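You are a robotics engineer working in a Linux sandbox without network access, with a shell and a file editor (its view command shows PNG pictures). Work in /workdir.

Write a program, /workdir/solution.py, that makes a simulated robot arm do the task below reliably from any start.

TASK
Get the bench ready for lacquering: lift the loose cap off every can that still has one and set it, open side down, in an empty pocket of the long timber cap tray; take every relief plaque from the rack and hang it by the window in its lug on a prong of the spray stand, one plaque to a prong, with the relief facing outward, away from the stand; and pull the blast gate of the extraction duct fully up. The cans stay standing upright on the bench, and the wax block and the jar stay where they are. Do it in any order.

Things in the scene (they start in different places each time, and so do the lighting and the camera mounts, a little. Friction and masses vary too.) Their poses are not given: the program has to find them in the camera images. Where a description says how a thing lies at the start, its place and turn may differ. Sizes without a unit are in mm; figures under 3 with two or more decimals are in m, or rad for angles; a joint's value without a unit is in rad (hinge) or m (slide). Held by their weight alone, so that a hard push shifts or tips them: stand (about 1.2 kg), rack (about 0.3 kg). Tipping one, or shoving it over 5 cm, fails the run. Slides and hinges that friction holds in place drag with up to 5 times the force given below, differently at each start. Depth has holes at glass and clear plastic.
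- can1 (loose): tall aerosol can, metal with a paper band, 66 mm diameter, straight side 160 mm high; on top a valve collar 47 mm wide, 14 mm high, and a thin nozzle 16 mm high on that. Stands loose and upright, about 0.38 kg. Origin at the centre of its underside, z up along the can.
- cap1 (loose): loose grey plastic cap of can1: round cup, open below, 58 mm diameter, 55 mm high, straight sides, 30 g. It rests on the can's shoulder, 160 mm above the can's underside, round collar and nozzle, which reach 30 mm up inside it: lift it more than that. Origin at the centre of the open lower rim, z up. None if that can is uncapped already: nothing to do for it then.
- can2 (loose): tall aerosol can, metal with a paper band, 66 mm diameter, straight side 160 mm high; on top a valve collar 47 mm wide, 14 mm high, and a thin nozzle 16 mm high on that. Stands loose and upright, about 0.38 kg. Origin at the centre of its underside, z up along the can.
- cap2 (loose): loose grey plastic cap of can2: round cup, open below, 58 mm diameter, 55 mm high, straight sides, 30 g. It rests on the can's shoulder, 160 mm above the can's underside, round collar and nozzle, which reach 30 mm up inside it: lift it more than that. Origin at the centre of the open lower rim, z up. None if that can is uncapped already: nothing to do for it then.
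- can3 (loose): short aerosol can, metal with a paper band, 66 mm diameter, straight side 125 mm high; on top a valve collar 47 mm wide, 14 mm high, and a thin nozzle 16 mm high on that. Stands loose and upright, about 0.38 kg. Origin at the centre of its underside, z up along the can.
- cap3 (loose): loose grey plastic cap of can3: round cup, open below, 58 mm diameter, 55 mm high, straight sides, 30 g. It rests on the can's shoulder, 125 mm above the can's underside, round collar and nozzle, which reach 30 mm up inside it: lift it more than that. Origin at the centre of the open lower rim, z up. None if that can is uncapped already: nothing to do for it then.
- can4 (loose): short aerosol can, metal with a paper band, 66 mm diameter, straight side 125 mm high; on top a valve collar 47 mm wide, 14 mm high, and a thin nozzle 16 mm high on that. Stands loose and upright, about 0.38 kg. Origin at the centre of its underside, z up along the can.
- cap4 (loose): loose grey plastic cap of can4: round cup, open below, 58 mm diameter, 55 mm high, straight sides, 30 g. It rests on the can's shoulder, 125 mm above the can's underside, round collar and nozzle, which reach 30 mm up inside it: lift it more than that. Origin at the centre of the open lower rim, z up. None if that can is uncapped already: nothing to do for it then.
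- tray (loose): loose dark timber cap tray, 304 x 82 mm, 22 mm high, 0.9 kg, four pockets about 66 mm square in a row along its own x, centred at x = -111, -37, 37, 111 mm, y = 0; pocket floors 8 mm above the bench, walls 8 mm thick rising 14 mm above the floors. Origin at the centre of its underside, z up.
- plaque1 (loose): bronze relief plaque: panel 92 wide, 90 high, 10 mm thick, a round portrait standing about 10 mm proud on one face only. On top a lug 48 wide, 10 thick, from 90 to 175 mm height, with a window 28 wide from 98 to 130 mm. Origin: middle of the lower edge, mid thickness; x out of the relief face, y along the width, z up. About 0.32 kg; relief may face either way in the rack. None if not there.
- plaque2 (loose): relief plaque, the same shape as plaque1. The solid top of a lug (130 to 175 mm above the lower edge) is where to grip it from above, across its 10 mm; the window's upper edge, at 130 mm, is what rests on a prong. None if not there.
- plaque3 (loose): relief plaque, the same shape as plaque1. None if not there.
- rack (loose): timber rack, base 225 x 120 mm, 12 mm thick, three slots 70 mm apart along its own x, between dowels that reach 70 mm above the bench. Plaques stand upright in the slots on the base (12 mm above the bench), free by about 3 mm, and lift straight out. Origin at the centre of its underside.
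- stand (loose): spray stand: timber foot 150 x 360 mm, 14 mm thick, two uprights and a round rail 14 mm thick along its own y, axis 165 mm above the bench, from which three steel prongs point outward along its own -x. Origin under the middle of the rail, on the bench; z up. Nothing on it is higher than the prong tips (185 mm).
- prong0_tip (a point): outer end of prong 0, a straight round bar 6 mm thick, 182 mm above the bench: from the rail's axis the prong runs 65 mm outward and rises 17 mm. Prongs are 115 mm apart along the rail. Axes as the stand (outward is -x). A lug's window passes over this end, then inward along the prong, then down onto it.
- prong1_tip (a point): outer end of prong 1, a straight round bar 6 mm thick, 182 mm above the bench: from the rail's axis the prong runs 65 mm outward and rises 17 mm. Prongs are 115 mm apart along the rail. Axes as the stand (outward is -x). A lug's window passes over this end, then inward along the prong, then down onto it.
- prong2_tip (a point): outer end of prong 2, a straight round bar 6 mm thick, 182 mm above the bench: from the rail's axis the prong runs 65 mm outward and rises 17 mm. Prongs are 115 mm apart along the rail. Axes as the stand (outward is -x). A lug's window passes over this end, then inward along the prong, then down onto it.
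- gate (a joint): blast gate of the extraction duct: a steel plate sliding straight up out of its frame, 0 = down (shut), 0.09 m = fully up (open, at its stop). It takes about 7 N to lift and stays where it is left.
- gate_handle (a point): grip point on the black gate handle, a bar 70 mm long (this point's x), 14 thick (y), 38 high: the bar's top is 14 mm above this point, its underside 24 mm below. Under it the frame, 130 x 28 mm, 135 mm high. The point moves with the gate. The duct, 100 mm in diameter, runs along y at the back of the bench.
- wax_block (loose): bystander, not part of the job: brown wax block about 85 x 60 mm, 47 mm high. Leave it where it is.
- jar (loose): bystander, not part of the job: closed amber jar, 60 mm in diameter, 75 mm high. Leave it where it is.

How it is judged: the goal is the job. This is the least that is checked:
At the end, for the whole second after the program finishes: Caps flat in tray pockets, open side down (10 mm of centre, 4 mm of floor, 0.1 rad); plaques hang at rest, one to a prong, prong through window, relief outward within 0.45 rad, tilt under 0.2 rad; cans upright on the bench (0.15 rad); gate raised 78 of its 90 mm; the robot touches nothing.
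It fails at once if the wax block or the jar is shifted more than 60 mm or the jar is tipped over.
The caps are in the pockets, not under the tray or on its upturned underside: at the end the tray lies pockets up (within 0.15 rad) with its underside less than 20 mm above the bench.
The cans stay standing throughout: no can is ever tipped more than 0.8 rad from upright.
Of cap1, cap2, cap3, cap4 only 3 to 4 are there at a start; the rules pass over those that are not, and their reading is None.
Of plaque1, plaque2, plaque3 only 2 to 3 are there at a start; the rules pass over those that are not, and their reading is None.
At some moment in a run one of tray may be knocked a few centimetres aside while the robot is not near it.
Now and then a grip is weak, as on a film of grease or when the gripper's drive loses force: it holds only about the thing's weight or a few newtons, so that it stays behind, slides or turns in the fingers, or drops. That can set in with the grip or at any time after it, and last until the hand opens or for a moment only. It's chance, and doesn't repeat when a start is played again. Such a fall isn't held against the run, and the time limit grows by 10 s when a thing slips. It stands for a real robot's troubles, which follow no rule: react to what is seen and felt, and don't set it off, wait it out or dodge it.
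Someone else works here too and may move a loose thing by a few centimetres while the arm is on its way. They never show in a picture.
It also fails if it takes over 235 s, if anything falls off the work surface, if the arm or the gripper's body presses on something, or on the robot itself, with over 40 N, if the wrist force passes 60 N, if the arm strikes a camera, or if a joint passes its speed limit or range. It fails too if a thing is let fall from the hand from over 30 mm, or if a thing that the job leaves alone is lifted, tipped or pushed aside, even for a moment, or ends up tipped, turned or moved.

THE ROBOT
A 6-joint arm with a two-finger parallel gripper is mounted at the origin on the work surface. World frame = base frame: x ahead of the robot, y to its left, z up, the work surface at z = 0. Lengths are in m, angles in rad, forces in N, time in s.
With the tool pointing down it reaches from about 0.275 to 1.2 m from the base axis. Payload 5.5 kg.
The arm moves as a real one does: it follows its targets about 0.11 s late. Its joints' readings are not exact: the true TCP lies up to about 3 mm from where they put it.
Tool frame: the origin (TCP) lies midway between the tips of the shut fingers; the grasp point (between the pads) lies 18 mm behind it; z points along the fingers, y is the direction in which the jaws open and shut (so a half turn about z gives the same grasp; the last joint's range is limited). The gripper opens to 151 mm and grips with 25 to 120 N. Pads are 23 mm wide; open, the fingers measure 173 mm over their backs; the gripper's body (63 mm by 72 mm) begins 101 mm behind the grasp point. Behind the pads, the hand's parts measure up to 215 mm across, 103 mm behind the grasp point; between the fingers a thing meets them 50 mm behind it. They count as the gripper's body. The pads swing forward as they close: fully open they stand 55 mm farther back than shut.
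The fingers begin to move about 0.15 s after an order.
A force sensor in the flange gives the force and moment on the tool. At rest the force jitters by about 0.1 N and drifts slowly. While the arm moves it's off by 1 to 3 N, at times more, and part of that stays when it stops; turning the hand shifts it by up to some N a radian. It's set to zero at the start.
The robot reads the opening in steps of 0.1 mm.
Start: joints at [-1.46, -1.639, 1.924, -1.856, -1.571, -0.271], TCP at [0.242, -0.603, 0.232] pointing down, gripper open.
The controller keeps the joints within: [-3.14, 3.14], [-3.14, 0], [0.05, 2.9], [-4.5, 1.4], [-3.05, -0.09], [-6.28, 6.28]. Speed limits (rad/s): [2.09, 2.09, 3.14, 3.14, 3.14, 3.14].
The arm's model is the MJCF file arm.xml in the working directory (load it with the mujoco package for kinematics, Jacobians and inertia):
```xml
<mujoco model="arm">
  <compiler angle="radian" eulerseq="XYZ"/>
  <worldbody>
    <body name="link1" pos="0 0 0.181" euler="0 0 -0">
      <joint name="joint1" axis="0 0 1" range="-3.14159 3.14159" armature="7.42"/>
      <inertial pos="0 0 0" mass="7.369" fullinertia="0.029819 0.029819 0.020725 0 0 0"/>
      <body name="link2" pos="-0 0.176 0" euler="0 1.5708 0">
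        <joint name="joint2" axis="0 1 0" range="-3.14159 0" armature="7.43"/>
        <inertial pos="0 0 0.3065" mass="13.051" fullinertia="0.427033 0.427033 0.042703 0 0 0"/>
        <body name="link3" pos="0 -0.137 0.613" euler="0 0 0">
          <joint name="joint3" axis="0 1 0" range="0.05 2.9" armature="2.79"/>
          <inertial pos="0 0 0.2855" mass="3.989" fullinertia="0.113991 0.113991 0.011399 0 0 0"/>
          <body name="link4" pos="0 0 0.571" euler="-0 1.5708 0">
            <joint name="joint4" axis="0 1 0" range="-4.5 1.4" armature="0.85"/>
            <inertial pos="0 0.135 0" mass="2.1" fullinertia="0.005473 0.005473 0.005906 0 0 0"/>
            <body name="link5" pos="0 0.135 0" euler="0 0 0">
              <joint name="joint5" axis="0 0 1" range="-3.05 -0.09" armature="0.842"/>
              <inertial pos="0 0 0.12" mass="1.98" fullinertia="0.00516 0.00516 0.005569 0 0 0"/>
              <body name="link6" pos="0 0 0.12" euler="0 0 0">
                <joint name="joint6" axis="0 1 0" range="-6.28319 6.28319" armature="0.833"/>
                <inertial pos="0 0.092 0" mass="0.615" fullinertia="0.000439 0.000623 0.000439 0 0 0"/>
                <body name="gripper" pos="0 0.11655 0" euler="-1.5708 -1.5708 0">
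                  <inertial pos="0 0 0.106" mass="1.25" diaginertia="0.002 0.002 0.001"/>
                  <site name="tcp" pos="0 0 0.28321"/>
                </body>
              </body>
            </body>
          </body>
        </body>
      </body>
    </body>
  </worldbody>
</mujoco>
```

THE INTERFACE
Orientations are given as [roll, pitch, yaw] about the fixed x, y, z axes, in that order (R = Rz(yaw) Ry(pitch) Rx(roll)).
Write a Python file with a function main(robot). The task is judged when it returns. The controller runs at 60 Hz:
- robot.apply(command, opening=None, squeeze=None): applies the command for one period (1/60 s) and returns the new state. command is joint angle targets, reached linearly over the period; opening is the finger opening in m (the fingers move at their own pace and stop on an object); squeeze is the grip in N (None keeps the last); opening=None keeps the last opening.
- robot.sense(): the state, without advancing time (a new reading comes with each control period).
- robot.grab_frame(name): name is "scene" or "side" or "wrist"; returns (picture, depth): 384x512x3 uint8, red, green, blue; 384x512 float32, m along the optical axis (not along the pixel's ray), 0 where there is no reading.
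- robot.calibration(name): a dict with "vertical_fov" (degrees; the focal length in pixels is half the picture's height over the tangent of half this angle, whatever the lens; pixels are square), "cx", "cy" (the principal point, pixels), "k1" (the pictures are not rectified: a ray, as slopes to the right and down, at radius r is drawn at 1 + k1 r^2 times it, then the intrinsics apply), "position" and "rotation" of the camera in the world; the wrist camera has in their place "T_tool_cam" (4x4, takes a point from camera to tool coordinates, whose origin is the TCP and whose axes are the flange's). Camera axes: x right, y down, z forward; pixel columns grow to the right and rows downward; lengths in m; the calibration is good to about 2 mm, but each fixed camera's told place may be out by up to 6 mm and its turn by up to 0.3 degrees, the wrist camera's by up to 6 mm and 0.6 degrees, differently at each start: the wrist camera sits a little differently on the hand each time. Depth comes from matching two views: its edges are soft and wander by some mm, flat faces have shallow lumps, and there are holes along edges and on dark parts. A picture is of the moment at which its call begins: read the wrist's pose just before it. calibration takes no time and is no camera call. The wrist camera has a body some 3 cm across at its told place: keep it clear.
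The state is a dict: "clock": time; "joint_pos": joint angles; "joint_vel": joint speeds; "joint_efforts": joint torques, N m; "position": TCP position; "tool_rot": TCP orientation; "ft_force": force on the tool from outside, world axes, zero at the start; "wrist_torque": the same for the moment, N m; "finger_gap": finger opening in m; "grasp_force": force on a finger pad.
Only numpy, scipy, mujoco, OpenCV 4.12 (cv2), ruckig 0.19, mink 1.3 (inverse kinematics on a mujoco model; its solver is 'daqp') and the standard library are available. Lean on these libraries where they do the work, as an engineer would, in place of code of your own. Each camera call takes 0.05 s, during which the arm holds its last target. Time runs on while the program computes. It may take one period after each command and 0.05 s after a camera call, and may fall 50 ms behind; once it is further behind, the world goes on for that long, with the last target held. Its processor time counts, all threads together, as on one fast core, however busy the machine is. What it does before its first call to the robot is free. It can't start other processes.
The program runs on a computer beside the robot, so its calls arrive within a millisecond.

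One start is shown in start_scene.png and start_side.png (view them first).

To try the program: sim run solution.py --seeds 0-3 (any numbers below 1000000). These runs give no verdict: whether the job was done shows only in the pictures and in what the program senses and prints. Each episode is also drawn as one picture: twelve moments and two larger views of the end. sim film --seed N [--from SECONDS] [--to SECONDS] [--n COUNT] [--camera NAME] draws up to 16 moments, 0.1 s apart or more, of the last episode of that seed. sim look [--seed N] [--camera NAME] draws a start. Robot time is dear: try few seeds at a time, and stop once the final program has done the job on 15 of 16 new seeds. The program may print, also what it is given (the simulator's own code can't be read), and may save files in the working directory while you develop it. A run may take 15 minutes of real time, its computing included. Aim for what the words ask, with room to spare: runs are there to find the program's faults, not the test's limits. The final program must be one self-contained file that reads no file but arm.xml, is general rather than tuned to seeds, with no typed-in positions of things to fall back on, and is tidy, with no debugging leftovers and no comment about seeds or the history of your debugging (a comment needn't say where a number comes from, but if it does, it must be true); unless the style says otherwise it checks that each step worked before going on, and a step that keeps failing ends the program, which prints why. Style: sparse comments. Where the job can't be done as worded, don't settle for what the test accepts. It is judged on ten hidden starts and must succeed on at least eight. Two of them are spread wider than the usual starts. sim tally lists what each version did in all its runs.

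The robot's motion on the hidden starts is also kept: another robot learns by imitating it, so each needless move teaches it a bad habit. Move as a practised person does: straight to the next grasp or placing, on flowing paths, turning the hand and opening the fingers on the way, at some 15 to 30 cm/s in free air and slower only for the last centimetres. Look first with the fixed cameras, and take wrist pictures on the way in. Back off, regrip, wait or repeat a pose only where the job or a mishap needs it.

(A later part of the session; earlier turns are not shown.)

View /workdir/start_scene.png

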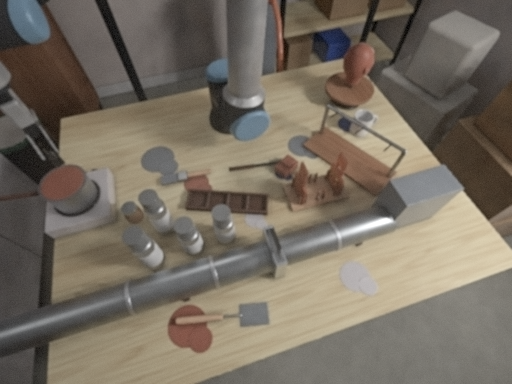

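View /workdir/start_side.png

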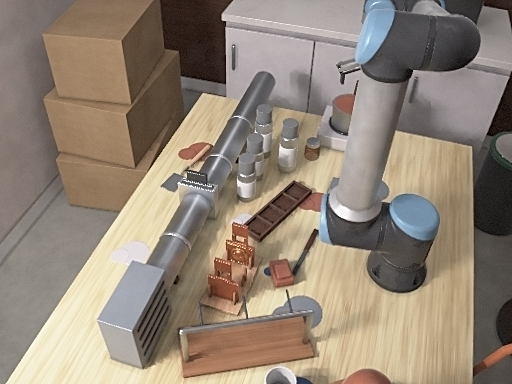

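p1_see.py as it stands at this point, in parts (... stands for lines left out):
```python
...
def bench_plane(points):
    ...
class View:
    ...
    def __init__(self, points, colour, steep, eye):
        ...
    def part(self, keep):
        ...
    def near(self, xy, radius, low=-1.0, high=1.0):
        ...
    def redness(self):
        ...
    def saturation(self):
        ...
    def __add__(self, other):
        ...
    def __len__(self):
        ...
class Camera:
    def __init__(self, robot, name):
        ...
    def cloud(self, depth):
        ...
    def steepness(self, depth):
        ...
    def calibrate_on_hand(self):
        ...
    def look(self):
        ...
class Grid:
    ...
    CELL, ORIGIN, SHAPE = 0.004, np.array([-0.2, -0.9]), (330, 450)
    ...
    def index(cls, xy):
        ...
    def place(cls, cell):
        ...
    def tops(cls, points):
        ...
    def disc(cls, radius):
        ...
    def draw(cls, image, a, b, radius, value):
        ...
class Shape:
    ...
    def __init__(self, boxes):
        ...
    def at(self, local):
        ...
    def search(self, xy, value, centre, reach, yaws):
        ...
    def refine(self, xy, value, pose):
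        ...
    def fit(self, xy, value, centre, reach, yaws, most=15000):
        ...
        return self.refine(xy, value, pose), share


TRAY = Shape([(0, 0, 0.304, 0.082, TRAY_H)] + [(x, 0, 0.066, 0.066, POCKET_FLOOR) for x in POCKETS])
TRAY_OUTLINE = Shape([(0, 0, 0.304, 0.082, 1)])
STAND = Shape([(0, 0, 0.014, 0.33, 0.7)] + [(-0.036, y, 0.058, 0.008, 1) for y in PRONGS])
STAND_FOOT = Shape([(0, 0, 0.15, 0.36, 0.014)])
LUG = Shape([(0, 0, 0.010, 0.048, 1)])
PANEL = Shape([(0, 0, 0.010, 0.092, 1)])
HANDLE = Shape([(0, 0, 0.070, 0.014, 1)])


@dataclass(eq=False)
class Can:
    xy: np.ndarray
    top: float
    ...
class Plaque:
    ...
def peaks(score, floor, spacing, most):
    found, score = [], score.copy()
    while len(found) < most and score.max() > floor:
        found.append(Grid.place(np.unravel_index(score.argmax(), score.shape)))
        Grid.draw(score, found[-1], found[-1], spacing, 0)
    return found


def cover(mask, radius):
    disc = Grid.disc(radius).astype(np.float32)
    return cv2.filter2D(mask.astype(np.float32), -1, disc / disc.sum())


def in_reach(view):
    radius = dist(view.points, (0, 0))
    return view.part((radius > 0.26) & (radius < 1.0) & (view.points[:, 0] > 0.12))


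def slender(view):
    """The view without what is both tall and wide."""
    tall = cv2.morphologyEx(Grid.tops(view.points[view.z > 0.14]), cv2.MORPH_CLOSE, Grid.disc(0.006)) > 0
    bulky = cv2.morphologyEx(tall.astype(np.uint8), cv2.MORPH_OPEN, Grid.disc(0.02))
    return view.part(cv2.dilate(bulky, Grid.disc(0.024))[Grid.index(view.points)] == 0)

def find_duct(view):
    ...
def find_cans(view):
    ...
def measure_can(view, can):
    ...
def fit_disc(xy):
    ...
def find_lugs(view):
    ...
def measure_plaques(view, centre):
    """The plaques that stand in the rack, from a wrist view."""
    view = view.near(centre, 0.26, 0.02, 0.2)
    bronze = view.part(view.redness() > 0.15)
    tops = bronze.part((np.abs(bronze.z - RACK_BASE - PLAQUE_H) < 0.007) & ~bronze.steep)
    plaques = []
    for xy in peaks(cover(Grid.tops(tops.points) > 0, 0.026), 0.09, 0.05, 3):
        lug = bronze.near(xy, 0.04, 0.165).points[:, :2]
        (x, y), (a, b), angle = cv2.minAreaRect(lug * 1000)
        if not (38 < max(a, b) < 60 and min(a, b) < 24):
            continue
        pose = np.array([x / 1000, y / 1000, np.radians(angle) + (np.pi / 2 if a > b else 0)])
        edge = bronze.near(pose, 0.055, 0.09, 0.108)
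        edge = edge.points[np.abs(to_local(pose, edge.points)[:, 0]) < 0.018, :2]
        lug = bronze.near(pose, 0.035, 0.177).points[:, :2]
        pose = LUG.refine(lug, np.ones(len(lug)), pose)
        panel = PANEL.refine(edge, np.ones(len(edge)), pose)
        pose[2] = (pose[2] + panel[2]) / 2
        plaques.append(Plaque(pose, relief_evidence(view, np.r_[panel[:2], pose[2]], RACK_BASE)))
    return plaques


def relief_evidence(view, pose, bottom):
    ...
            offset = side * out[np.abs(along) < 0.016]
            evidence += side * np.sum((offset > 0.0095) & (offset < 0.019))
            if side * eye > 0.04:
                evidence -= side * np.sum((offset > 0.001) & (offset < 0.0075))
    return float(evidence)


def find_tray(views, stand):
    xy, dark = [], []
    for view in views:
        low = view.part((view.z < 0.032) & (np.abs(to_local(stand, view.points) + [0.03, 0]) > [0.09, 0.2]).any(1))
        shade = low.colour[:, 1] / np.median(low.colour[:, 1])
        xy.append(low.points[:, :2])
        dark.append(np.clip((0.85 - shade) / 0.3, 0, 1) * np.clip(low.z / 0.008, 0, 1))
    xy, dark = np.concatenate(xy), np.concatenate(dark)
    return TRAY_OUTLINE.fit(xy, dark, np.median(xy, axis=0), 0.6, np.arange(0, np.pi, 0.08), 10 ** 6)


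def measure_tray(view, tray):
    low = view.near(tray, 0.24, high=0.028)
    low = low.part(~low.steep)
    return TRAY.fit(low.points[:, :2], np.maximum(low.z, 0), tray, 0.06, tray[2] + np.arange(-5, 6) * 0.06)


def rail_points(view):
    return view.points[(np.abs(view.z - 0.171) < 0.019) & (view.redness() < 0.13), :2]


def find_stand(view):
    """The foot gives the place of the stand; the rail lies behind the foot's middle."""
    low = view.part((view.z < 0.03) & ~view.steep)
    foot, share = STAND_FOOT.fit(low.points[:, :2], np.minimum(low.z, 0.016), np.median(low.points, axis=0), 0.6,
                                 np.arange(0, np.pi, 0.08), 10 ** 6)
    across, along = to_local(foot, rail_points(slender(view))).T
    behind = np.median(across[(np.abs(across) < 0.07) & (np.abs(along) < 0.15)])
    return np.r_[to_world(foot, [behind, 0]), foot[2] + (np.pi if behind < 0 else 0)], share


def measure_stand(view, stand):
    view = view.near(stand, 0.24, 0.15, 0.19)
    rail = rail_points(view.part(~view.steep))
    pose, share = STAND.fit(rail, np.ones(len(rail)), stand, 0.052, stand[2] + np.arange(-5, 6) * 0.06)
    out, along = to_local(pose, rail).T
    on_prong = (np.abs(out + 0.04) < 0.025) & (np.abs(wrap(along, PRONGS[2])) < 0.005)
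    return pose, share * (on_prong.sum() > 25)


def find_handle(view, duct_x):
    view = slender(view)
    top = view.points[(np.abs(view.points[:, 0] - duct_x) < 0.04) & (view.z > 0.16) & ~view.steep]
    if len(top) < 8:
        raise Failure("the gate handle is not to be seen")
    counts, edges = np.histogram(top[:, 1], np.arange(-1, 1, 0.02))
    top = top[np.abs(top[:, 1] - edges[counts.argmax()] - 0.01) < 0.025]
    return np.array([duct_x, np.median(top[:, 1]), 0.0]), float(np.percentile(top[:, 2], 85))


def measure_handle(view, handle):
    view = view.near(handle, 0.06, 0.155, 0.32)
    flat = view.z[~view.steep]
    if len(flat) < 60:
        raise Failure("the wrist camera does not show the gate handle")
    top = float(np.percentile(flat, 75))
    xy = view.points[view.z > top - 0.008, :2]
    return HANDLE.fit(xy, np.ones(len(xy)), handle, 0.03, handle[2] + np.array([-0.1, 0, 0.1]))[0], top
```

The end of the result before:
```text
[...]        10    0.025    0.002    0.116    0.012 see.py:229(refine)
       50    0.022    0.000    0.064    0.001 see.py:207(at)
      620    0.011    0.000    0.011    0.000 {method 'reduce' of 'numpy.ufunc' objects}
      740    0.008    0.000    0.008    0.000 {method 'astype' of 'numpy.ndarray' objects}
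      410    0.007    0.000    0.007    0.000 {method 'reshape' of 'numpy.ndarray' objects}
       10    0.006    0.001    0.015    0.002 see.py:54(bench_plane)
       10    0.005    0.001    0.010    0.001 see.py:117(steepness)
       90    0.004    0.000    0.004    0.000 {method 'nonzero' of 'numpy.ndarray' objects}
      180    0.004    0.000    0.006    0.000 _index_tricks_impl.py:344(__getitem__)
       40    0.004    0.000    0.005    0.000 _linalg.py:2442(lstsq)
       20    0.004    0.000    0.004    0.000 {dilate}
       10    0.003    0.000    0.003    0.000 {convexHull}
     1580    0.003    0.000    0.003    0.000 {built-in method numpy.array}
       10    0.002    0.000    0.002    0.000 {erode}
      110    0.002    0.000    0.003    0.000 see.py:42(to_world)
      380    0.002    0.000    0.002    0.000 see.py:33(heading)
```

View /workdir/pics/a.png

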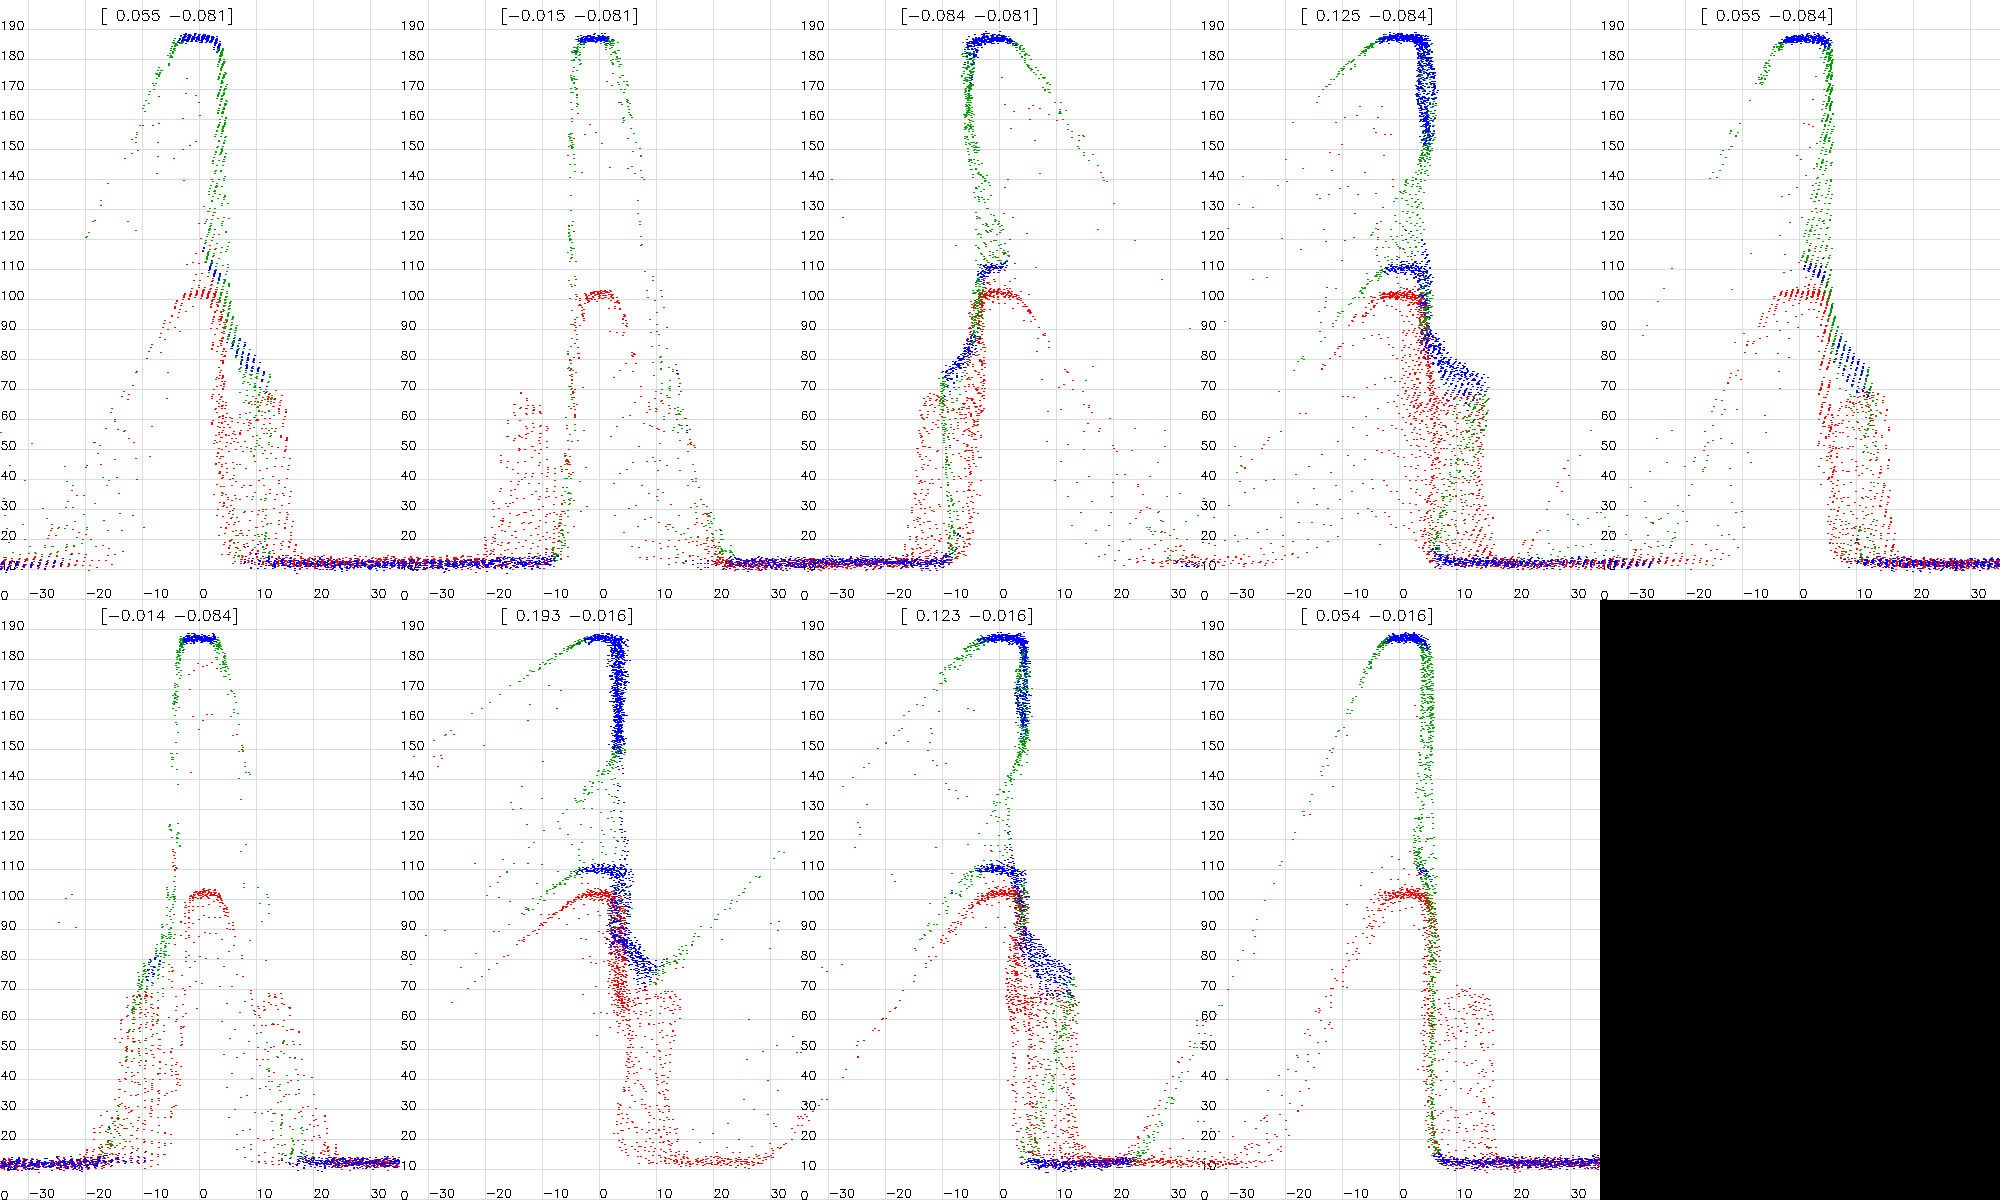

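```bash
cd /workdir; python - <<'E'
s=open('p1_see.py').read()
def rep(a,b):
    global s
    assert a in s,a
    s=s.replace(a,b)
def between(a,b,new):
    global s
    i=s.index(a);j=s.index(b,i);s=s[:i]+new+s[j:]
between('def cover(','def in_reach','''def cover(mask, radius):
    """Share of a disc round each cell that the mask fills."""
    disc = Grid.disc(radius).astype(np.float32)
    share = np.zeros(mask.shape, np.float32)
    x, y, w, h = cv2.boundingRect(mask.astype(np.uint8))
    box = np.s_[max(y - len(disc), 0):y + h + len(disc), max(x - len(disc), 0):x + w + len(disc)]
    share[box] = cv2.filter2D(mask[box].astype(np.float32), -1, disc / disc.sum())
    return share


''')
between('        edge = bronze.near(pose, 0.055','def find_tray','''        face = tops.near(pose, 0.032).points[:, :2]
        edge = bronze.near(pose, 0.05, RACK_BASE + 0.087, RACK_BASE + 0.094).points[:, :2]
        out, along = to_local(pose, np.r_[face, edge]).T
        keep = np.abs(out) < 0.008
        slope, offset = np.polyfit(along[keep], out[keep], 1)
        pose = np.r_[to_world(pose, [offset, np.mean(np.percentile(along[:len(face)], [2, 98]))]), pose[2] - slope]
        plaques.append(Plaque(pose, relief_evidence(view, pose, RACK_BASE)))
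    return plaques


def relief_evidence(view, pose, bottom):
    """From an oblique view: up to 1 if the portrait faces along the pose's heading, down to -1 if against it."""
    eye = to_local(pose, view.eye)[0]
    view = view.near(pose, 0.025, bottom + 0.03, bottom + 0.17)
    out, along = to_local(pose, view.points).T
    out, height = out * np.sign(eye), view.z - bottom
    front = (np.abs(along) < 0.013) & (out > 0) & (out < 0.019)
    lug, portrait = out[front & (height > 0.14)], out[front & (height > 0.048) & (height < 0.066)]
    if not 0.03 < abs(eye) < 0.2 or min(len(lug), len(portrait)) < 12:
        return 0.0
    return float(np.sign(eye) * np.clip((np.median(portrait) - np.median(lug) - 0.0026) / 0.002, -1, 1))


''')
between('def measure_tray','def rail_points','''def measure_tray(view, tray):
    """The tray near its last known place, from a wrist view; None if too little of it shows."""
    low = view.near(tray, 0.24, high=0.028)
    low = low.part(~low.steep)
    xy, height = low.points[:, :2], np.clip(low.z, 0, TRAY_H)

    def agreement(pose):
        model = TRAY.at(to_local(pose, xy[::len(xy) // 20000 + 1]))
        on = model > 0.005
        return np.corrcoef(model[on], height[::len(xy) // 20000 + 1][on])[0, 1] if on.sum() > 500 else 0.0

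    pose = TRAY.refine(xy, height, tray)
    if agreement(pose) < 0.75:
        pose = TRAY.fit(xy, height, tray, 0.06, tray[2] + np.arange(-6, 7) * 0.06)[0]
    DBG('tray', pose, agreement(pose))
    return pose if agreement(pose) > 0.6 else None


''')
between('def measure_stand','def find_handle','''def measure_stand(view, stand):
    """The stand near its last known place, from a wrist view; None unless the rail and a prong show."""
    view = view.near(stand, 0.24, 0.15, 0.19)
    rail = rail_points(view.part(~view.steep))
    ones = np.ones(len(rail))

    def supported(pose):
        out, along = to_local(pose, rail).T
        between = (np.abs(out + 0.04) < 0.025) & (np.abs(along) < 0.15)
        on_prong = np.sum(between & (np.abs(wrap(along, PRONGS[2])) < 0.005))
        beside = (np.abs(out) < 0.03) & (np.abs(along) < 0.15)
        on_rail = np.sum(beside & (np.abs(out) < 0.008))
        DBG('stand', pose, on_prong, between.sum(), on_rail, beside.sum())
        return on_prong > max(25, 0.5 * between.sum()) and on_rail > max(200, 0.6 * beside.sum())

    pose = STAND.refine(rail, ones, stand)
    if not supported(pose):
        pose = STAND.fit(rail, ones, stand, 0.052, stand[2] + np.arange(-6, 7) * 0.06)[0]
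        return pose if supported(pose) else None
    return pose


''')
rep('''LUG = Shape([(0, 0, 0.010, 0.048, 1)])
PANEL = Shape([(0, 0, 0.010, 0.092, 1)])
''','')
open('p1_see.py','w').write(s)
E
cat > p2_arm.py <<'E'
# ---------------------------------------------------------------- arm and hand

YAW_ARM = 0.16          # metres of path that one radian of hand turn counts as
FAST, LAG = 0.27, 0.11


class Slipped(Exception):
    pass


def tool_frame(pose):
    return rot([np.pi, pose[4], pose[3]])


def pad_setback(gap):
    return 0.08 - np.sqrt(0.08 ** 2 - (gap / 2) ** 2)


def box(xs, ys, zs):
    return np.array(np.meshgrid(xs, ys, zs)).reshape(3, -1).T


def hand_points(gap):
    """Points on the outside of the hand, camera and wrist, in the tool frame."""
    half, tip = gap / 2, -pad_setback(gap)
    knuckle = np.array([half + 0.033, tip - 0.058])
    finger = [box([-0.011, 0, 0.011], [half + 0.002, half + 0.011], [tip, tip - 0.036]),
              box([-0.012, 0, 0.012], [half + 0.022], [tip - 0.047])]
    for y, z in np.linspace(knuckle, [0.038, -0.15], 4):
        finger.append(box([-0.02, -0.007, 0.007, 0.02], [y, y - 0.014], [z]))
    finger = np.vstack(finger)
    around = np.linspace(0, 2 * np.pi, 12, endpoint=False)
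    wrist = [np.c_[r * np.cos(around), r * np.sin(around), np.full(12, z)]
             for r, z in ((0.045, -0.22), (0.055, -0.28), (0.06, -0.35), (0.07, -0.42))]
    return np.vstack([finger, finger * [1, -1, 1], *wrist,
                      box([-0.03, 0.03], [-0.036, -0.012, 0.012, 0.036], [-0.135, -0.18]),
                      box([0.06, 0.105], [-0.008, 0.034], [-0.2, -0.245])])


class Arm:
    """Moves the tool by overlapping jerk-limited legs. A pose is x, y, z, yaw, pitch."""

    def __init__(self, robot):
        self.robot = robot
        self.model = mujoco.MjModel.from_xml_path("arm.xml")
        self.data = mujoco.MjData(self.model)
        self.state = robot.sense()
        self.q = np.array(self.state["joint_pos"])
        self.pose = np.r_[self.state["position"], self.state["tool_rot"][2], 0.0]
        self.goal = self.pose.copy()
        self.legs, self.forces = [], [np.zeros(3)]
        self.opening, self.squeeze = self.state["finger_gap"], 40
        self.held_gap = None

    def solve(self, pose, q):
        m, d, want, jac = self.model, self.data, tool_frame(pose), np.zeros((6, 6))
        for _ in range(20):
            d.qpos[:] = q
            mujoco.mj_kinematics(m, d)
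            mujoco.mj_comPos(m, d)
            turn = Rotation.from_matrix(want @ d.site_xmat[0].reshape(3, 3).T).as_rotvec()
            error = np.r_[pose[:3] - d.site_xpos[0], turn]
            if np.abs(error).max() < 1e-5:
                break
            mujoco.mj_jacSite(m, d, jac[:3], jac[3:], 0)
            q = q + np.linalg.solve(jac.T @ jac + 1e-6 * np.eye(6), jac.T @ error)
        return q

    def tick(self):
        self.pose = self.goal.copy()
        for leg in self.legs:
            leg[0] += DT
            t, profile, step, length = leg
            self.pose -= step * (1 - profile.at_time(min(t, profile.duration))[0][0] / length)
        self.legs = [leg for leg in self.legs if leg[0] < leg[1].duration]
        self.q = self.solve(self.pose, self.q)
        self.state = self.robot.apply(self.q, self.opening, self.squeeze)
        self.forces = self.forces[-11:] + [np.array(self.state["ft_force"])]
        if self.held_gap is not None and self.state["finger_gap"] < self.held_gap - 0.005:
            self.held_gap = None
            raise Slipped

    def force(self, samples=3):
        return np.mean(self.forces[-samples:], axis=0)

    def push(self, target, speed=FAST, accel=0.8):
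        """Start a leg to the target, on top of those still running."""
        step = np.r_[target, self.goal[len(target):]] - self.goal
        length = max(np.linalg.norm(step[:3]), YAW_ARM * np.abs(step[3:]).max())
        if length < 1e-5:
            return
        limits = ruckig.InputParameter(1)
        limits.target_position = [length]
        limits.max_velocity, limits.max_acceleration, limits.max_jerk = [speed], [accel], [6 * accel]
        profile = ruckig.Trajectory(1)
        ruckig.Ruckig(1).calculate(limits, profile)
        self.legs.append([0.0, profile, step, length])
        self.goal = self.goal + step

    def remaining(self):
        left = self.goal - self.pose
        return max(np.linalg.norm(left[:3]), YAW_ARM * np.abs(left[3:]).max())

    def run(self, blend=0.0, guard=None):
        """Follow the legs until blend metres are left. False if the guard stopped the arm."""
        while self.legs and self.remaining() > blend:
            self.tick()
            if guard and guard():
                self.halt()
                return False
        return True

    def move(self, target, speed=FAST, blend=0.0, guard=None):
        self.push(target, speed)
        return self.run(blend, guard)

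    def lift(self, height, speed=FAST, blend=0.0, guard=None):
        return self.move(self.goal[:3] + [0, 0, height], speed, blend, guard)

    def halt(self):
        """Drop the legs and draw the target back to where the tool is."""
        self.legs, self.goal = [], self.pose.copy()
        self.push(np.array(self.state["position"]), 0.2, 6.0)

    def wait(self, seconds, guard=None):
        for _ in range(round(seconds / DT)):
            self.tick()
            if guard and guard():
                return False
        return True

    def contact(self, vertical, sideways=np.inf):
        """A guard that fires when the force has changed by more than these amounts."""
        base = self.force(10)

        def guard():
            change = self.force(2) - base
            return abs(change[2]) > vertical or np.hypot(*change[:2]) > sideways
        return guard

    def grip(self, width, squeeze):
        """Close on a thing of this width; True if it is there."""
        self.opening, self.squeeze, gaps = 0.0, squeeze, []
        while len(gaps) < 90 and (len(gaps) < 16 or gaps[-5] - gaps[-1] > 0.0003):
            self.tick()
            gaps.append(self.state["finger_gap"])
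        DBG('grip', gaps[-1], self.state['grasp_force'])
        if abs(gaps[-1] - width) > 0.005:
            return False
        self.held_gap = gaps[-1]
        return True

    def release(self, gap):
        self.held_gap, self.opening = None, gap
        for _ in range(60):
            self.tick()
            if self.state["finger_gap"] > gap - 0.003:
                break

    def nearest_yaw(self, yaw, period=2 * np.pi):
        """The equivalent yaw that takes the least turning within the last joint's range."""
        options = yaw + period * np.arange(-6, 7)
        options = options[np.abs(options) < 4.9]
        return options[np.abs(options - self.goal[3]).argmin()]


class Heights:
    """Heights of the obstacles on the bench."""
    MARGINS = (0.004, 0.008, 0.012, 0.016)

    def __init__(self, tops):
        self.tops = tops
        self.grown = [cv2.dilate(tops, Grid.disc(margin)) for margin in self.MARGINS]

    @staticmethod
    def placed(poses, points):
        poses = np.atleast_2d(poses)
        frames = rot(np.c_[np.full(len(poses), np.pi), poses[:, 4], poses[:, 3]])
        return points @ frames.transpose(0, 2, 1) + poses[:, None, :3]

    def clearance(self, poses, points):
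        """Sideways room round the tool's points at each pose, up to the largest margin; negative if none."""
        world = self.placed(poses, points)
        cells = Grid.index(world)
        free = [(tops[cells] < world[..., 2] - 0.002).all(1) for tops in [self.tops] + self.grown]
        return (np.sum(free, axis=0) - 1) * Grid.CELL

    def route(self, start, end, points):
        """The lowest heights for the two ends of a straight crossing that clears everything."""
        share = np.linspace(0, 1, int(max(dist(start, end), 0.06 * abs(end[3] - start[3])) / 0.012) + 2)
        world = self.placed(start + share[:, None] * (end - start), points)
        short = (self.grown[2][Grid.index(world)] + 0.015 - world[..., 2]).max(1)
        first = max(short[0], 0) + np.arange(0, 0.3, 0.005)
        last = np.maximum(((short[1:] - first[:, None] * (1 - share[1:])) / share[1:]).max(1), 0)
        best = (first + last + 0.1 * np.abs(start[2] + first - end[2] - last)).argmin()
        return start[2] + first[best], end[2] + last[best]


E
cat > p3_job.py <<'E'
# ---------------------------------------------------------------- the job

CAP_OPEN, CAP_FREE, CAP_DEPTH = 0.080, 0.068, 0.036
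LUG_OPEN, LUG_DEPTH = 0.036, 0.030
TRIES = 4


def cap_points(depth):
    around = np.linspace(0, 2 * np.pi, 12, endpoint=False)
    return np.c_[CAP_R * np.cos(around), CAP_R * np.sin(around), np.full(12, CAP_H - depth)]


def plaque_points(depth):
    return np.r_[box(np.linspace(-0.046, 0.046, 9), [-0.005, 0.005], [PLAQUE_H - depth]),
                 box([-0.02, 0.02], [-0.013, 0.013], [PLAQUE_H - depth - 0.02])]


class Job:
    def __init__(self, robot):
        self.arm = Arm(robot)
        self.wrist, self.scene, self.side = (Camera(robot, name) for name in ("wrist", "scene", "side"))
        self.wrist.calibrate_on_hand()
        self.filled, self.hung = set(), {}
        self.survey()

    def survey(self):
        scene, side = in_reach(self.scene.look()), in_reach(self.side.look())
        duct_x = find_duct(scene)
        self.handle, self.handle_top = find_handle(scene, duct_x)
        front, flank = (view.part(view.points[:, 0] < duct_x - 0.06) for view in (scene, side))
        self.cans = find_cans(front)
        self.stand, _ = find_stand(front + flank)
        self.tray, _ = find_tray([front, flank], self.stand)
        lugs = find_lugs(slender(front))
        if len(self.cans) < 4 or len(lugs) < 2:
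            raise Failure(f"the cameras show only {len(self.cans)} cans and {len(lugs)} plaques")
        row = max((a - b for a in lugs for b in lugs), key=np.linalg.norm)
        self.plaques = [Plaque(np.r_[xy, np.arctan2(row[1], row[0])]) for xy in lugs]
        self.rack = np.r_[np.mean(lugs, axis=0), self.plaques[0].pose[2]]
        solid = scene.part(~scene.steep & (scene.z > 0.03) & (dist(scene.points, (0, 0)) > 0.3))
        self.clutter = cv2.medianBlur(cv2.dilate(Grid.tops(solid.points), Grid.disc(0.004)), 3)
        for can in self.cans:
            Grid.draw(self.clutter, can.xy, can.xy, 0.052, 0)
        for plaque in self.plaques:
            Grid.draw(self.clutter, *to_world(plaque.pose, [[0, -0.035], [0, 0.035]]), 0.035, 0)
        Grid.draw(self.clutter, *to_world(self.stand, [[-0.03, -0.14], [-0.03, 0.14]]), 0.06, 0)
        DBG('survey', self.cans, self.stand, self.tray, self.plaques, self.handle, self.handle_top)

    def obstacles(self, without=None):
        lines = [(*to_world(self.tray, [[-0.115, 0], [0.115, 0]]), 0.041, TRAY_H),
                 (*to_world(self.stand, [[0, -0.17], [0, 0.17]]), 0.008, RAIL_Z + 0.008),
                 (*to_world(self.handle, [[-0.03, 0], [0.03, 0]]), 0.008, self.handle_top)]
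        lines += [(self.pocket(k), self.pocket(k), CAP_R, POCKET_FLOOR + CAP_H) for k in self.filled]
        lines += [(*to_world(self.stand, [[0, y], [-PRONG_LEN, y]]), 0.004, 0.185) for y in PRONGS]
        lines += [(*to_world(self.stand, [[-0.037, PRONGS[k] - 0.04], [-0.037, PRONGS[k] + 0.04]]), 0.01, 0.226)
                  for k in self.hung]
        for can in self.cans:
            shoulder = can.top - (CAP_H if can.capped else 0.014)
            lines.append((can.xy, can.xy, CAN_R, shoulder))
            if can is not without:
                lines.append((can.xy, can.xy, *((CAP_R, can.top) if can.capped else (0.024, can.top + 0.016))))
        for plaque in self.plaques:
            lines.append((*to_world(plaque.pose, [[0, -0.038], [0, 0.038]]), 0.012, RACK_BASE + 0.09))
            if plaque is not without:
                lines.append((*to_world(plaque.pose, [[0, -0.02], [0, 0.02]]), 0.006, RACK_BASE + PLAQUE_H))
        lines += [(*to_world(self.rack, [[-0.11, y], [0.11, y]]), 0.012, 0.07) for y in (-0.04, 0.04)]
        tops = np.zeros(Grid.SHAPE, np.float32)
        for line in sorted(lines, key=lambda line: line[3]):
            Grid.draw(tops, *line)
        return Heights(np.maximum(tops, self.clutter))

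    def pocket(self, k):
        return to_world(self.tray, [POCKETS[k], 0])

    def travel(self, target, gap, load=np.zeros((0, 3)), rise=0.0, blend=0.008, heights=None):
        """Rise by at least so much, cross over the obstacles and come down to the target."""
        arm, target = self.arm, np.r_[target, 0.0][:5]
        start = arm.goal + [0, 0, rise, 0, 0]
        points = np.r_[hand_points(gap), load]
        first, last = (heights or self.obstacles()).route(start, target, points)
        DBG('travel', start, target, first, last)
        if first > arm.goal[2] + 0.001:
            arm.move(np.r_[start[:2], first], blend=0.025)
        if not len(load):
            arm.opening = gap
        arm.push(np.r_[target[:2], last, target[3:]])
        if last > target[2] + 0.001:
            arm.run(0.03)
            arm.push(target)
        arm.run(blend)

    def look(self):
        view = self.wrist.look()
        return view

    # ------------------------------------------------------------ caps

    def update_can(self, view, can):
        seen = measure_can(view, can)
        DBG('can', can, seen)
        if seen is None or any(dist(seen.xy, other.xy) < 0.05 for other in self.cans if other is not can):
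            return False
        can.xy, can.top, can.capped = seen.xy, seen.top, seen.capped
        return True

    def update_tray(self, view):
        seen = measure_tray(view, self.tray)
        if seen is not None:
            self.tray = seen
        return seen is not None

    def place_options(self, heights, xy):
        """Cost of each free pocket and hand yaw for a cap coming from xy."""
        options = []
        yaws = self.tray[2] + np.arange(24) * np.pi / 12
        for k in set(range(4)) - self.filled:
            poses = [[*self.pocket(k), POCKET_FLOOR + CAP_H - CAP_DEPTH, yaw, 0] for yaw in yaws]
            room = heights.clearance(poses, hand_points(CAP_FREE))
            tray_ahead = -np.cos(yaws - self.tray[2]) * POCKETS[k]
            cost = 0.6 * dist(xy, self.pocket(k)) + 40 * np.maximum(0.012 - room, 0) - 0.3 * tray_ahead
            options += [(c, k, yaw, r) for c, yaw, r in zip(cost, yaws, room)]
        return options

    def choose_pocket(self, heights, xy):
        def cost(option):
            return option[0] + 0.1 * abs(self.arm.nearest_yaw(option[2]) - self.arm.goal[3])
        _, k, yaw, room = min(self.place_options(heights, xy), key=cost)
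        DBG('pocket', k, yaw, room)
        if room < 0:
            raise Failure("no free pocket has room for the hand")
        return k, self.arm.nearest_yaw(yaw)

    def cap_grasp_yaw(self, heights, xy, z):
        yaws = self.arm.goal[3] + np.arange(-8, 9) * np.pi / 16
        yaws = yaws[np.abs(yaws) < 4.9]
        room = heights.clearance([[*xy, z, yaw, 0] for yaw in yaws], hand_points(CAP_OPEN))
        onward = np.array([(cost, yaw) for cost, _, yaw, _ in self.place_options(heights, xy)])
        onward = (onward[:, 0] + 0.1 * np.abs(wrap(onward[:, 1] - yaws[:, None]))).min(1)
        cost = 40 * np.maximum(0.012 - room, 0) + 0.06 * np.abs(yaws - self.arm.goal[3]) + onward
        DBG('graspyaw', yaws[cost.argmin()], room[cost.argmin()])
        return yaws[cost.argmin()]

    def take_cap(self, can):
        """True once the cap is in the hand."""
        arm = self.arm
        for _ in range(TRIES):
            yaw = self.cap_grasp_yaw(self.obstacles(without=can), can.xy, can.top - CAP_DEPTH)
            aim = can.xy
            self.travel(np.r_[aim, can.top + 0.04, yaw], CAP_OPEN)
            view = self.look()
            if not self.update_can(view, can):
                self.refind_cans()
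                continue
            if not can.capped:
                return False
            if dist(aim, can.xy) < 0.015:
                break
        else:
            raise Failure("cannot get a clear view of a can")
        arm.push(np.r_[can.xy, arm.goal[2]])
        if not arm.move(np.r_[can.xy, can.top - CAP_DEPTH], 0.13, 0.001, arm.contact(6)):
            return False
        if not arm.grip(2 * CAP_R, 30):
            arm.release(CAP_OPEN)
            return False
        for other in self.cans:
            if other is not can and dist(other.xy, can.xy) < 0.2:
                self.update_can(view, other)
        self.update_tray(view)
        can.top, can.capped = can.top - CAP_H + 0.014, False
        return True

    def refind_cans(self):
        scene = in_reach(self.scene.look())
        for seen in find_cans(scene.part(scene.points[:, 0] < self.handle[0] - 0.06)):
            can = min(self.cans, key=lambda can: dist(can.xy, seen.xy))
            if dist(can.xy, seen.xy) < 0.1:
                can.xy, can.top = seen.xy, seen.top

    def held_cap(self, view):
        """Offset of the held cap's top from the TCP, or None if it is not level in the fingers."""
        tcp = np.array(self.arm.state["position"])
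        top = view.near(tcp, 0.04, tcp[2] + 0.005, tcp[2] + 0.05)
        top = top.part(~top.steep & (top.saturation() < 0.25))
        if len(top) < 300:
            return None
        a, b, c = np.linalg.lstsq(np.c_[top.points[:, :2] - tcp[:2], np.ones(len(top))], top.z, rcond=None)[0]
        frame = np.r_[tcp[:2], self.arm.state["tool_rot"][2]]
        local = to_local(frame, top.points)
        mid = local[np.abs(local[:, 1]) < 0.008, 0]
        DBG('heldcap', a, b, c - tcp[2], np.percentile(mid, [0.5, 99.5]), np.percentile(local[:, 1], [0.5, 99.5]))
        return None

    def set_cap(self):
        arm = self.arm
        rest = POCKET_FLOOR + CAP_H - CAP_DEPTH
        rise = 0.045
        for _ in range(TRIES):
            heights = self.obstacles()
            k, yaw = self.choose_pocket(heights, arm.goal)
            aim = self.pocket(k)
            self.travel(np.r_[aim, rest + 0.085, yaw], 2 * CAP_R, cap_points(CAP_DEPTH), rise, heights=heights)
            rise = 0.0
            view = self.look()
            self.held_cap(view)
            if not self.update_tray(view) or dist(aim, self.pocket(k)) > 0.012:
                continue
            arm.move(np.r_[self.pocket(k), rest + 0.026], 0.15, 0.008)
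            if arm.move(np.r_[self.pocket(k), rest + 0.002], 0.04, 0, arm.contact(4)):
                break
            DBG('blocked', arm.state['position'])
            rise = 0.03
        else:
            raise Failure("cannot set the cap into a pocket")
        arm.wait(0.05)
        arm.release(CAP_FREE)
        self.filled.add(k)
        view = self.look()
        top = view.near(self.pocket(k), 0.036, 0.05, 0.09)
        DBG('placed', np.median(top.z), fit_disc(top.points[abs(top.z - np.median(top.z)) < .004, :2]), self.pocket(k))

    def do_caps(self):
        while any(can.capped for can in self.cans):
            first = np.array(self.arm.goal[:2])
            can = max((can for can in self.cans if can.capped), key=lambda can: dist(can.xy, self.rack))
            for _ in range(TRIES):
                if not can.capped:
                    break
                if self.take_cap(can):
                    self.set_cap()
            else:
                raise Failure("cannot take a cap off its can")

    # ------------------------------------------------------------ plaques

    def update_plaques(self, view):
        seen = measure_plaques(view, self.rack)
        DBG('plaques', seen)
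        for new in seen:
            for old in self.plaques:
                if dist(old.pose, new.pose) < 0.012:
                    new.relief += old.relief * np.sign(np.cos(old.pose[2] - new.pose[2]))
        if len(seen) >= len(self.plaques):
            self.plaques = seen
        elif all(min(dist(old.pose, new.pose) for old in self.plaques) < 0.02 for new in seen):
            self.plaques = seen + [old for old in self.plaques if all(dist(old.pose, new.pose) > 0.02 for new in seen)]
        else:
            self.plaques = seen + self.plaques[len(seen):]
        return seen

    def update_stand(self, view):
        seen = measure_stand(view, self.stand)
        if seen is not None:
            self.stand = seen
        return seen is not None

    def next_plaque(self):
        return max(self.plaques, key=lambda plaque: to_local(self.stand, plaque.pose)[0])

    def take_plaque(self):
        """The held plaque's relief side along the tool's y, or 0 if the grasp missed."""
        arm, top = self.arm, RACK_BASE + PLAQUE_H
        for attempt in range(TRIES):
            plaque = self.next_plaque()
            yaw = arm.nearest_yaw(plaque.pose[2] + np.pi / 2, np.pi)
            across = heading(yaw - np.pi / 2)
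            side = np.sign((arm.goal[:2] - plaque.pose[:2]) @ across) if attempt == 0 else (-1) ** attempt
            aside = 0.0 if abs(plaque.relief) > 0.7 else 0.052 * side - self.wrist.place[1]
            self.travel(np.r_[plaque.pose[:2] + aside * across, top + 0.05, yaw], LUG_OPEN, rise=0.0)
            view = self.look()
            seen = self.update_plaques(view)
            plaque = self.next_plaque()
            if plaque in seen and abs(plaque.relief) > 0.4:
                break
        else:
            raise Failure("cannot make out a plaque in the rack")
        yaw = arm.nearest_yaw(plaque.pose[2] + np.pi / 2, np.pi)
        arm.move(np.r_[plaque.pose[:2], top + 0.025, yaw], blend=0.015)
        if not arm.move(np.r_[plaque.pose[:2], top - LUG_DEPTH], 0.12, 0.001, arm.contact(6)):
            return 0
        if not arm.grip(0.010, 80):
            arm.release(LUG_OPEN)
            return 0
        self.update_stand(view)
        self.plaques.remove(plaque)
        return np.sign(plaque.relief * np.cos(plaque.pose[2] - yaw + np.pi / 2))

    def hang_pose(self, k, out, above, side):
        """Hand pose with the plaque so far out from the rail and its window's top so far above prong k."""
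        z = RAIL_Z + PRONG_RISE * min(out / PRONG_LEN, 1) + 0.003 + above + PLAQUE_H - WINDOW_TOP - LUG_DEPTH
        yaw = self.arm.nearest_yaw(self.stand[2] - side * np.pi / 2)
        return np.r_[to_world(self.stand, [-out, PRONGS[k]]), z, yaw]

    def hang_plaque(self, side):
        arm = self.arm
        k = min(set(range(3)) - set(self.hung), key=lambda k: dist(self.hang_pose(k, 0.1, 0, side), arm.goal))
        rise = 0.075
        for _ in range(TRIES):
            aim = self.hang_pose(k, 0.105, 0.03, side)
            self.travel(aim, 0.01, plaque_points(LUG_DEPTH), rise)
            rise = 0.0
            view = self.look()
            if not self.update_stand(view):
                continue
            arm.move(self.hang_pose(k, 0.08, 0.012, side), 0.12, 0.008)
            if arm.move(self.hang_pose(k, 0.035, 0.012, side), 0.07, 0.004, arm.contact(4, 4)):
                break
            DBG('blocked', arm.state['position'])
            arm.move(self.hang_pose(k, 0.085, 0.012, side), 0.1)
        else:
            raise Failure("cannot thread the plaque onto a prong")
        landed = not arm.move(self.hang_pose(k, 0.035, -0.007, side), 0.025, 0, arm.contact(3))
        DBG('landed', landed, arm.state['position'], self.hang_pose(k, 0.035, 0, side))
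        arm.release(LUG_OPEN)
        self.hung[k] = True
        view = self.look()
        self.update_plaques(view)

    def do_plaques(self):
        misses = 0
        while self.plaques:
            side = self.take_plaque()
            if side:
                self.hang_plaque(side)
            elif (misses := misses + 1) > TRIES:
                raise Failure("cannot grasp a plaque")

    # ------------------------------------------------------------ gate

    def do_gate(self):
        arm = self.arm
        yaw = arm.nearest_yaw(self.handle[2], np.pi)
        self.travel(np.r_[self.handle[:2], self.handle_top + 0.05, yaw], 0.04)
        self.handle, self.handle_top = measure_handle(self.look(), self.handle)
        DBG('handle', self.handle, self.handle_top)
        arm.push(np.r_[self.handle[:2], arm.goal[2], arm.nearest_yaw(self.handle[2], np.pi)])
        arm.move(np.r_[self.handle[:2], self.handle_top - 0.03], 0.13, 0.001, arm.contact(6))
        base = arm.force(6)
        arm.grip(0.014, 100)

        def comply():
            arm.goal[:2] += np.clip(arm.force()[:2] - base[:2], -15, 15) * 0.0004 * DT
            return base[2] - arm.force(2)[2] > 45
        arm.lift(0.173 + GATE_TRAVEL - self.handle_top - 0.006, 0.08, 0.002, comply)
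        drag = arm.force(10)[2]
        r = arm.lift(0.018, 0.012, 0, lambda: comply() or drag - arm.force(2)[2] > 8)
        DBG('gate', r, drag - base[2], arm.state['position'])
        arm.release(0.04)
        arm.lift(0.06)
        DBG('handle', measure_handle(self.look(), self.handle))


def main(robot):
    try:
        job = Job(robot)
        job.do_caps()
        job.do_plaques()
        job.do_gate()
    except Failure as failure:
        print("Stopped:", failure)
E
cat > dev_tail.py <<'E'

import pickle as _pk, time as _tm, traceback as _tb
_R=None
np.set_printoptions(precision=4,suppress=True,linewidth=250,legacy='1.25')
_LOG=[]
def DBG(*a):
    _LOG.append(('%.2f '%_R.r.sense()['clock'] if _R else '')+' '.join(('%.4f'%x if isinstance(x,(float,np.floating)) else str(x)) for x in a))
    if not _R: print(_LOG[-1])
class _Rec:
    def __init__(s,r): s.r=r;s.log=[];s.fr=[]
    def sense(s): return s.r.sense()
    def calibration(s,n): return s.r.calibration(n)
    def grab_frame(s,n):
        st=s.r.sense();f=s.r.grab_frame(n);s.fr.append((n,st,f));return f
    def apply(s,q,o=None,sq=None):
        t=s.r.apply(q,o,sq);s.log.append(np.r_[t['clock'],t['position'],t['tool_rot'],t['ft_force'],t['finger_gap'],t['grasp_force'],t['wrist_torque'],o,sq]);return t
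_main=main
def main(robot):
    global _R
    _R=_Rec(robot)
    try: _main(_R)
    except Exception: print(_tb.format_exc()[-700:])
    fn='runs/r_%d'%_tm.time_ns();print('FILE',fn)
    print('\n'.join(l for l in _LOG if '!!' in l)[:1500])
    open(fn+'.txt','w').write('\n'.join(_LOG))
    _pk.dump(dict(log=np.array(_R.log),fr=_R.fr,**{n+'_cal':robot.calibration(n) for n in('scene','side','wrist')}),open(fn+'.pkl','wb'))
E
cat > go.sh <<'E'
#!/bin/bash
cat p0_head.py p1_see.py p2_arm.py p3_job.py dev_tail.py > dev.py
mkdir -p runs; sim run dev.py --seeds $1 > out.txt 2>&1
python - <<'P'
import re,os
for l in open('out.txt'):
    m=re.match(r'seed (\d+):',l)
    if m: s=m.group(1)
    m=re.search(r'FILE (\S+)',l)
    if m:
        for e in('.txt','.pkl'): os.replace(m.group(1)+e,f'runs/{s}{e}')
    elif 'printed:' not in l: print(l.rstrip().replace('(forces smoothed over 0.04 s; joint_speed as a share of its limit)',''))
P
E
chmod +x go.sh; df -h . | tail -1; time ./go.sh 0; cat runs/0.txt
```

```text
/dev/vda        252G  2.1G   80G   3% /
seed 0: ran (28.1 s, 1.77 s of it while the program computed)
  peaks : {'wrist_N': 31.0, 'joint_speed': 0.27}
    Stopped: cannot set the cap into a pocket
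seed 0 drawn, picture: /workdir/pics/film_18_0.png
1 run
1.41 survey [Can(xy=array([ 0.4761, -0.5156]), top=0.17981791496276855, capped=True), Can(xy=array([ 0.5158, -0.2023]), top=0.21410007774829865, capped=True), Can(xy=array([ 0.5548, -0.2879]), top=0.14024238288402557, capped=False), Can(xy=array([ 0.5749, -0.1151]), top=0.21497726440429688, capped=True)] [0.4161 0.3906 1.9587] [ 0.4116 -0.2749  2.0508] [Plaque(pose=array([0.5146, 0.2434, 1.6477]), relief=0), Plaque(pose=array([0.5214, 0.1739, 1.6477]), relief=0), Plaque(pose=array([0.5256, 0.1009, 1.6477]), relief=0)] [0.6927 0.0504 0.    ] 0.1919
1.41 graspyaw -1.3853 0.0160
1.41 travel [ 0.2422 -0.6032  0.232  -1.189   0.    ] [ 0.4761 -0.5156  0.2198 -1.3853  0.    ] 0.2320 0.2198
2.67 can Can(xy=array([ 0.4761, -0.5156]), top=0.17981791496276855, capped=True) Can(xy=array([ 0.476 , -0.5204]), top=0.1800467073917389, capped=True)
3.88 grip 0.0570 31.8115
3.88 tray [ 0.4198 -0.2748  2.0206] 0.8911
3.88 pocket 0 4.9004 0.0160
3.88 travel [ 0.476  -0.5204  0.189  -1.3853  0.    ] [ 0.468  -0.3747  0.112  -1.3828  0.    ] 0.2340 0.1170
5.59 heldcap 0.0011 0.0222 0.0359 [-0.0255  0.0283] [-0.0244  0.0247]
5.59 tray [ 0.4182 -0.2759  2.0245] 0.9261
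7.32 placed 0.0628 (array([ 0.4671, -0.3749]), 0.028638818935195903) [ 0.4669 -0.3757]
7.32 graspyaw -1.3828 0.0160
7.32 travel [ 0.4669 -0.3757  0.029  -1.3828  0.    ] [ 0.5158 -0.2023  0.2541 -1.3828  0.    ] 0.1190 0.2541
9.03 can Can(xy=array([ 0.5158, -0.2023]), top=0.21410007774829865, capped=True) Can(xy=array([ 0.5133, -0.2029]), top=0.21516019105911255, capped=True)
10.22 grip 0.0572 31.9711
10.22 can Can(xy=array([ 0.5548, -0.2879]), top=0.14024238288402557, capped=False) Can(xy=array([ 0.554 , -0.2892]), top=0.13868173956871033, capped=False)
10.22 can Can(xy=array([ 0.5749, -0.1151]), top=0.21497726440429688, capped=True) None
10.22 tray [ 0.4157 -0.2751  2.0216] 0.9310
10.22 pocket 3 4.9014 0.0160
10.22 travel [ 0.5133 -0.2029  0.2242 -1.3828  0.    ] [ 0.3673 -0.1752  0.112  -1.3818  0.    ] 0.2942 0.1122
12.18 heldcap -0.0000 0.0201 0.0356 [-0.0249  0.0285] [-0.0245  0.0249]
12.18 tray [ 0.4162 -0.2769  2.0294] 0.9608
13.90 placed 0.0628 (array([ 0.3675, -0.177 ]), 0.02859434141866636) [ 0.3671 -0.1774]
13.90 graspyaw -1.3818 0.0160
13.90 travel [ 0.3671 -0.1774  0.029  -1.3818  0.    ] [ 0.5749 -0.1151  0.255  -1.3818  0.    ] 0.0540 0.3157
15.90 can Can(xy=array([ 0.5749, -0.1151]), top=0.21497726440429688, capped=True) Can(xy=array([ 0.5745, -0.1183]), top=0.2151143103837967, capped=True)
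17.10 grip 0.0573 31.9712
17.10 can Can(xy=array([ 0.5133, -0.2029]), top=0.17416019105911257, capped=False) Can(xy=array([ 0.5123, -0.2017]), top=0.17395086586475372, capped=False)
17.10 can Can(xy=array([ 0.554 , -0.2892]), top=0.13868173956871033, capped=False) None
17.10 tray [ 0.4147 -0.2747  2.0186] 0.8107
17.10 pocket 2 4.8984 0.0160
17.10 travel [ 0.5745 -0.1183  0.2241 -1.3818  0.    ] [ 0.3986 -0.2413  0.112  -1.3848  0.    ] 0.2241 0.2241
19.15 heldcap 0.0009 0.0133 0.0323 [-0.0256  0.0279] [-0.0242  0.0246]
19.15 tray [ 0.4167 -0.277   2.0235] 0.9621
20.47 blocked [ 0.4005 -0.2437  0.0303]
20.47 pocket 2 4.9033 0.0160
20.47 travel [ 0.4005 -0.2437  0.0603 -1.3848  0.    ] [ 0.4005 -0.2438  0.112  -1.3799  0.    ] 0.0661 0.1120
21.23 heldcap -0.0004 0.0167 0.0323 [-0.026   0.0284] [-0.0243  0.0246]
21.23 tray [ 0.4167 -0.277   2.0274] 0.9616
22.55 blocked [ 0.4004 -0.2438  0.0303]
22.55 pocket 2 4.9072 0.0160
22.55 travel [ 0.4004 -0.2438  0.0603 -1.3799  0.    ] [ 0.4004 -0.2438  0.112  -1.376   0.    ] 0.0661 0.1120
23.32 heldcap 0.0008 0.0161 0.0323 [-0.0261  0.0284] [-0.0243  0.0246]
23.32 tray [ 0.4167 -0.277   2.0274] 0.9581
24.63 blocked [ 0.4004 -0.2438  0.0303]
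24.63 pocket 2 4.9072 0.0160
24.63 travel [ 0.4004 -0.2438  0.0603 -1.376   0.    ] [ 0.4004 -0.2438  0.112  -1.376   0.    ] 0.0661 0.1120
25.40 heldcap 0.0003 0.0097 0.0324 [-0.0261  0.0281] [-0.0243  0.0246]
25.40 tray [ 0.4167 -0.277   2.0274] 0.9619
26.72 blocked [ 0.4004 -0.2438  0.0303]

real	1m29.481s
user	0m0.067s
sys	0m0.044s
```

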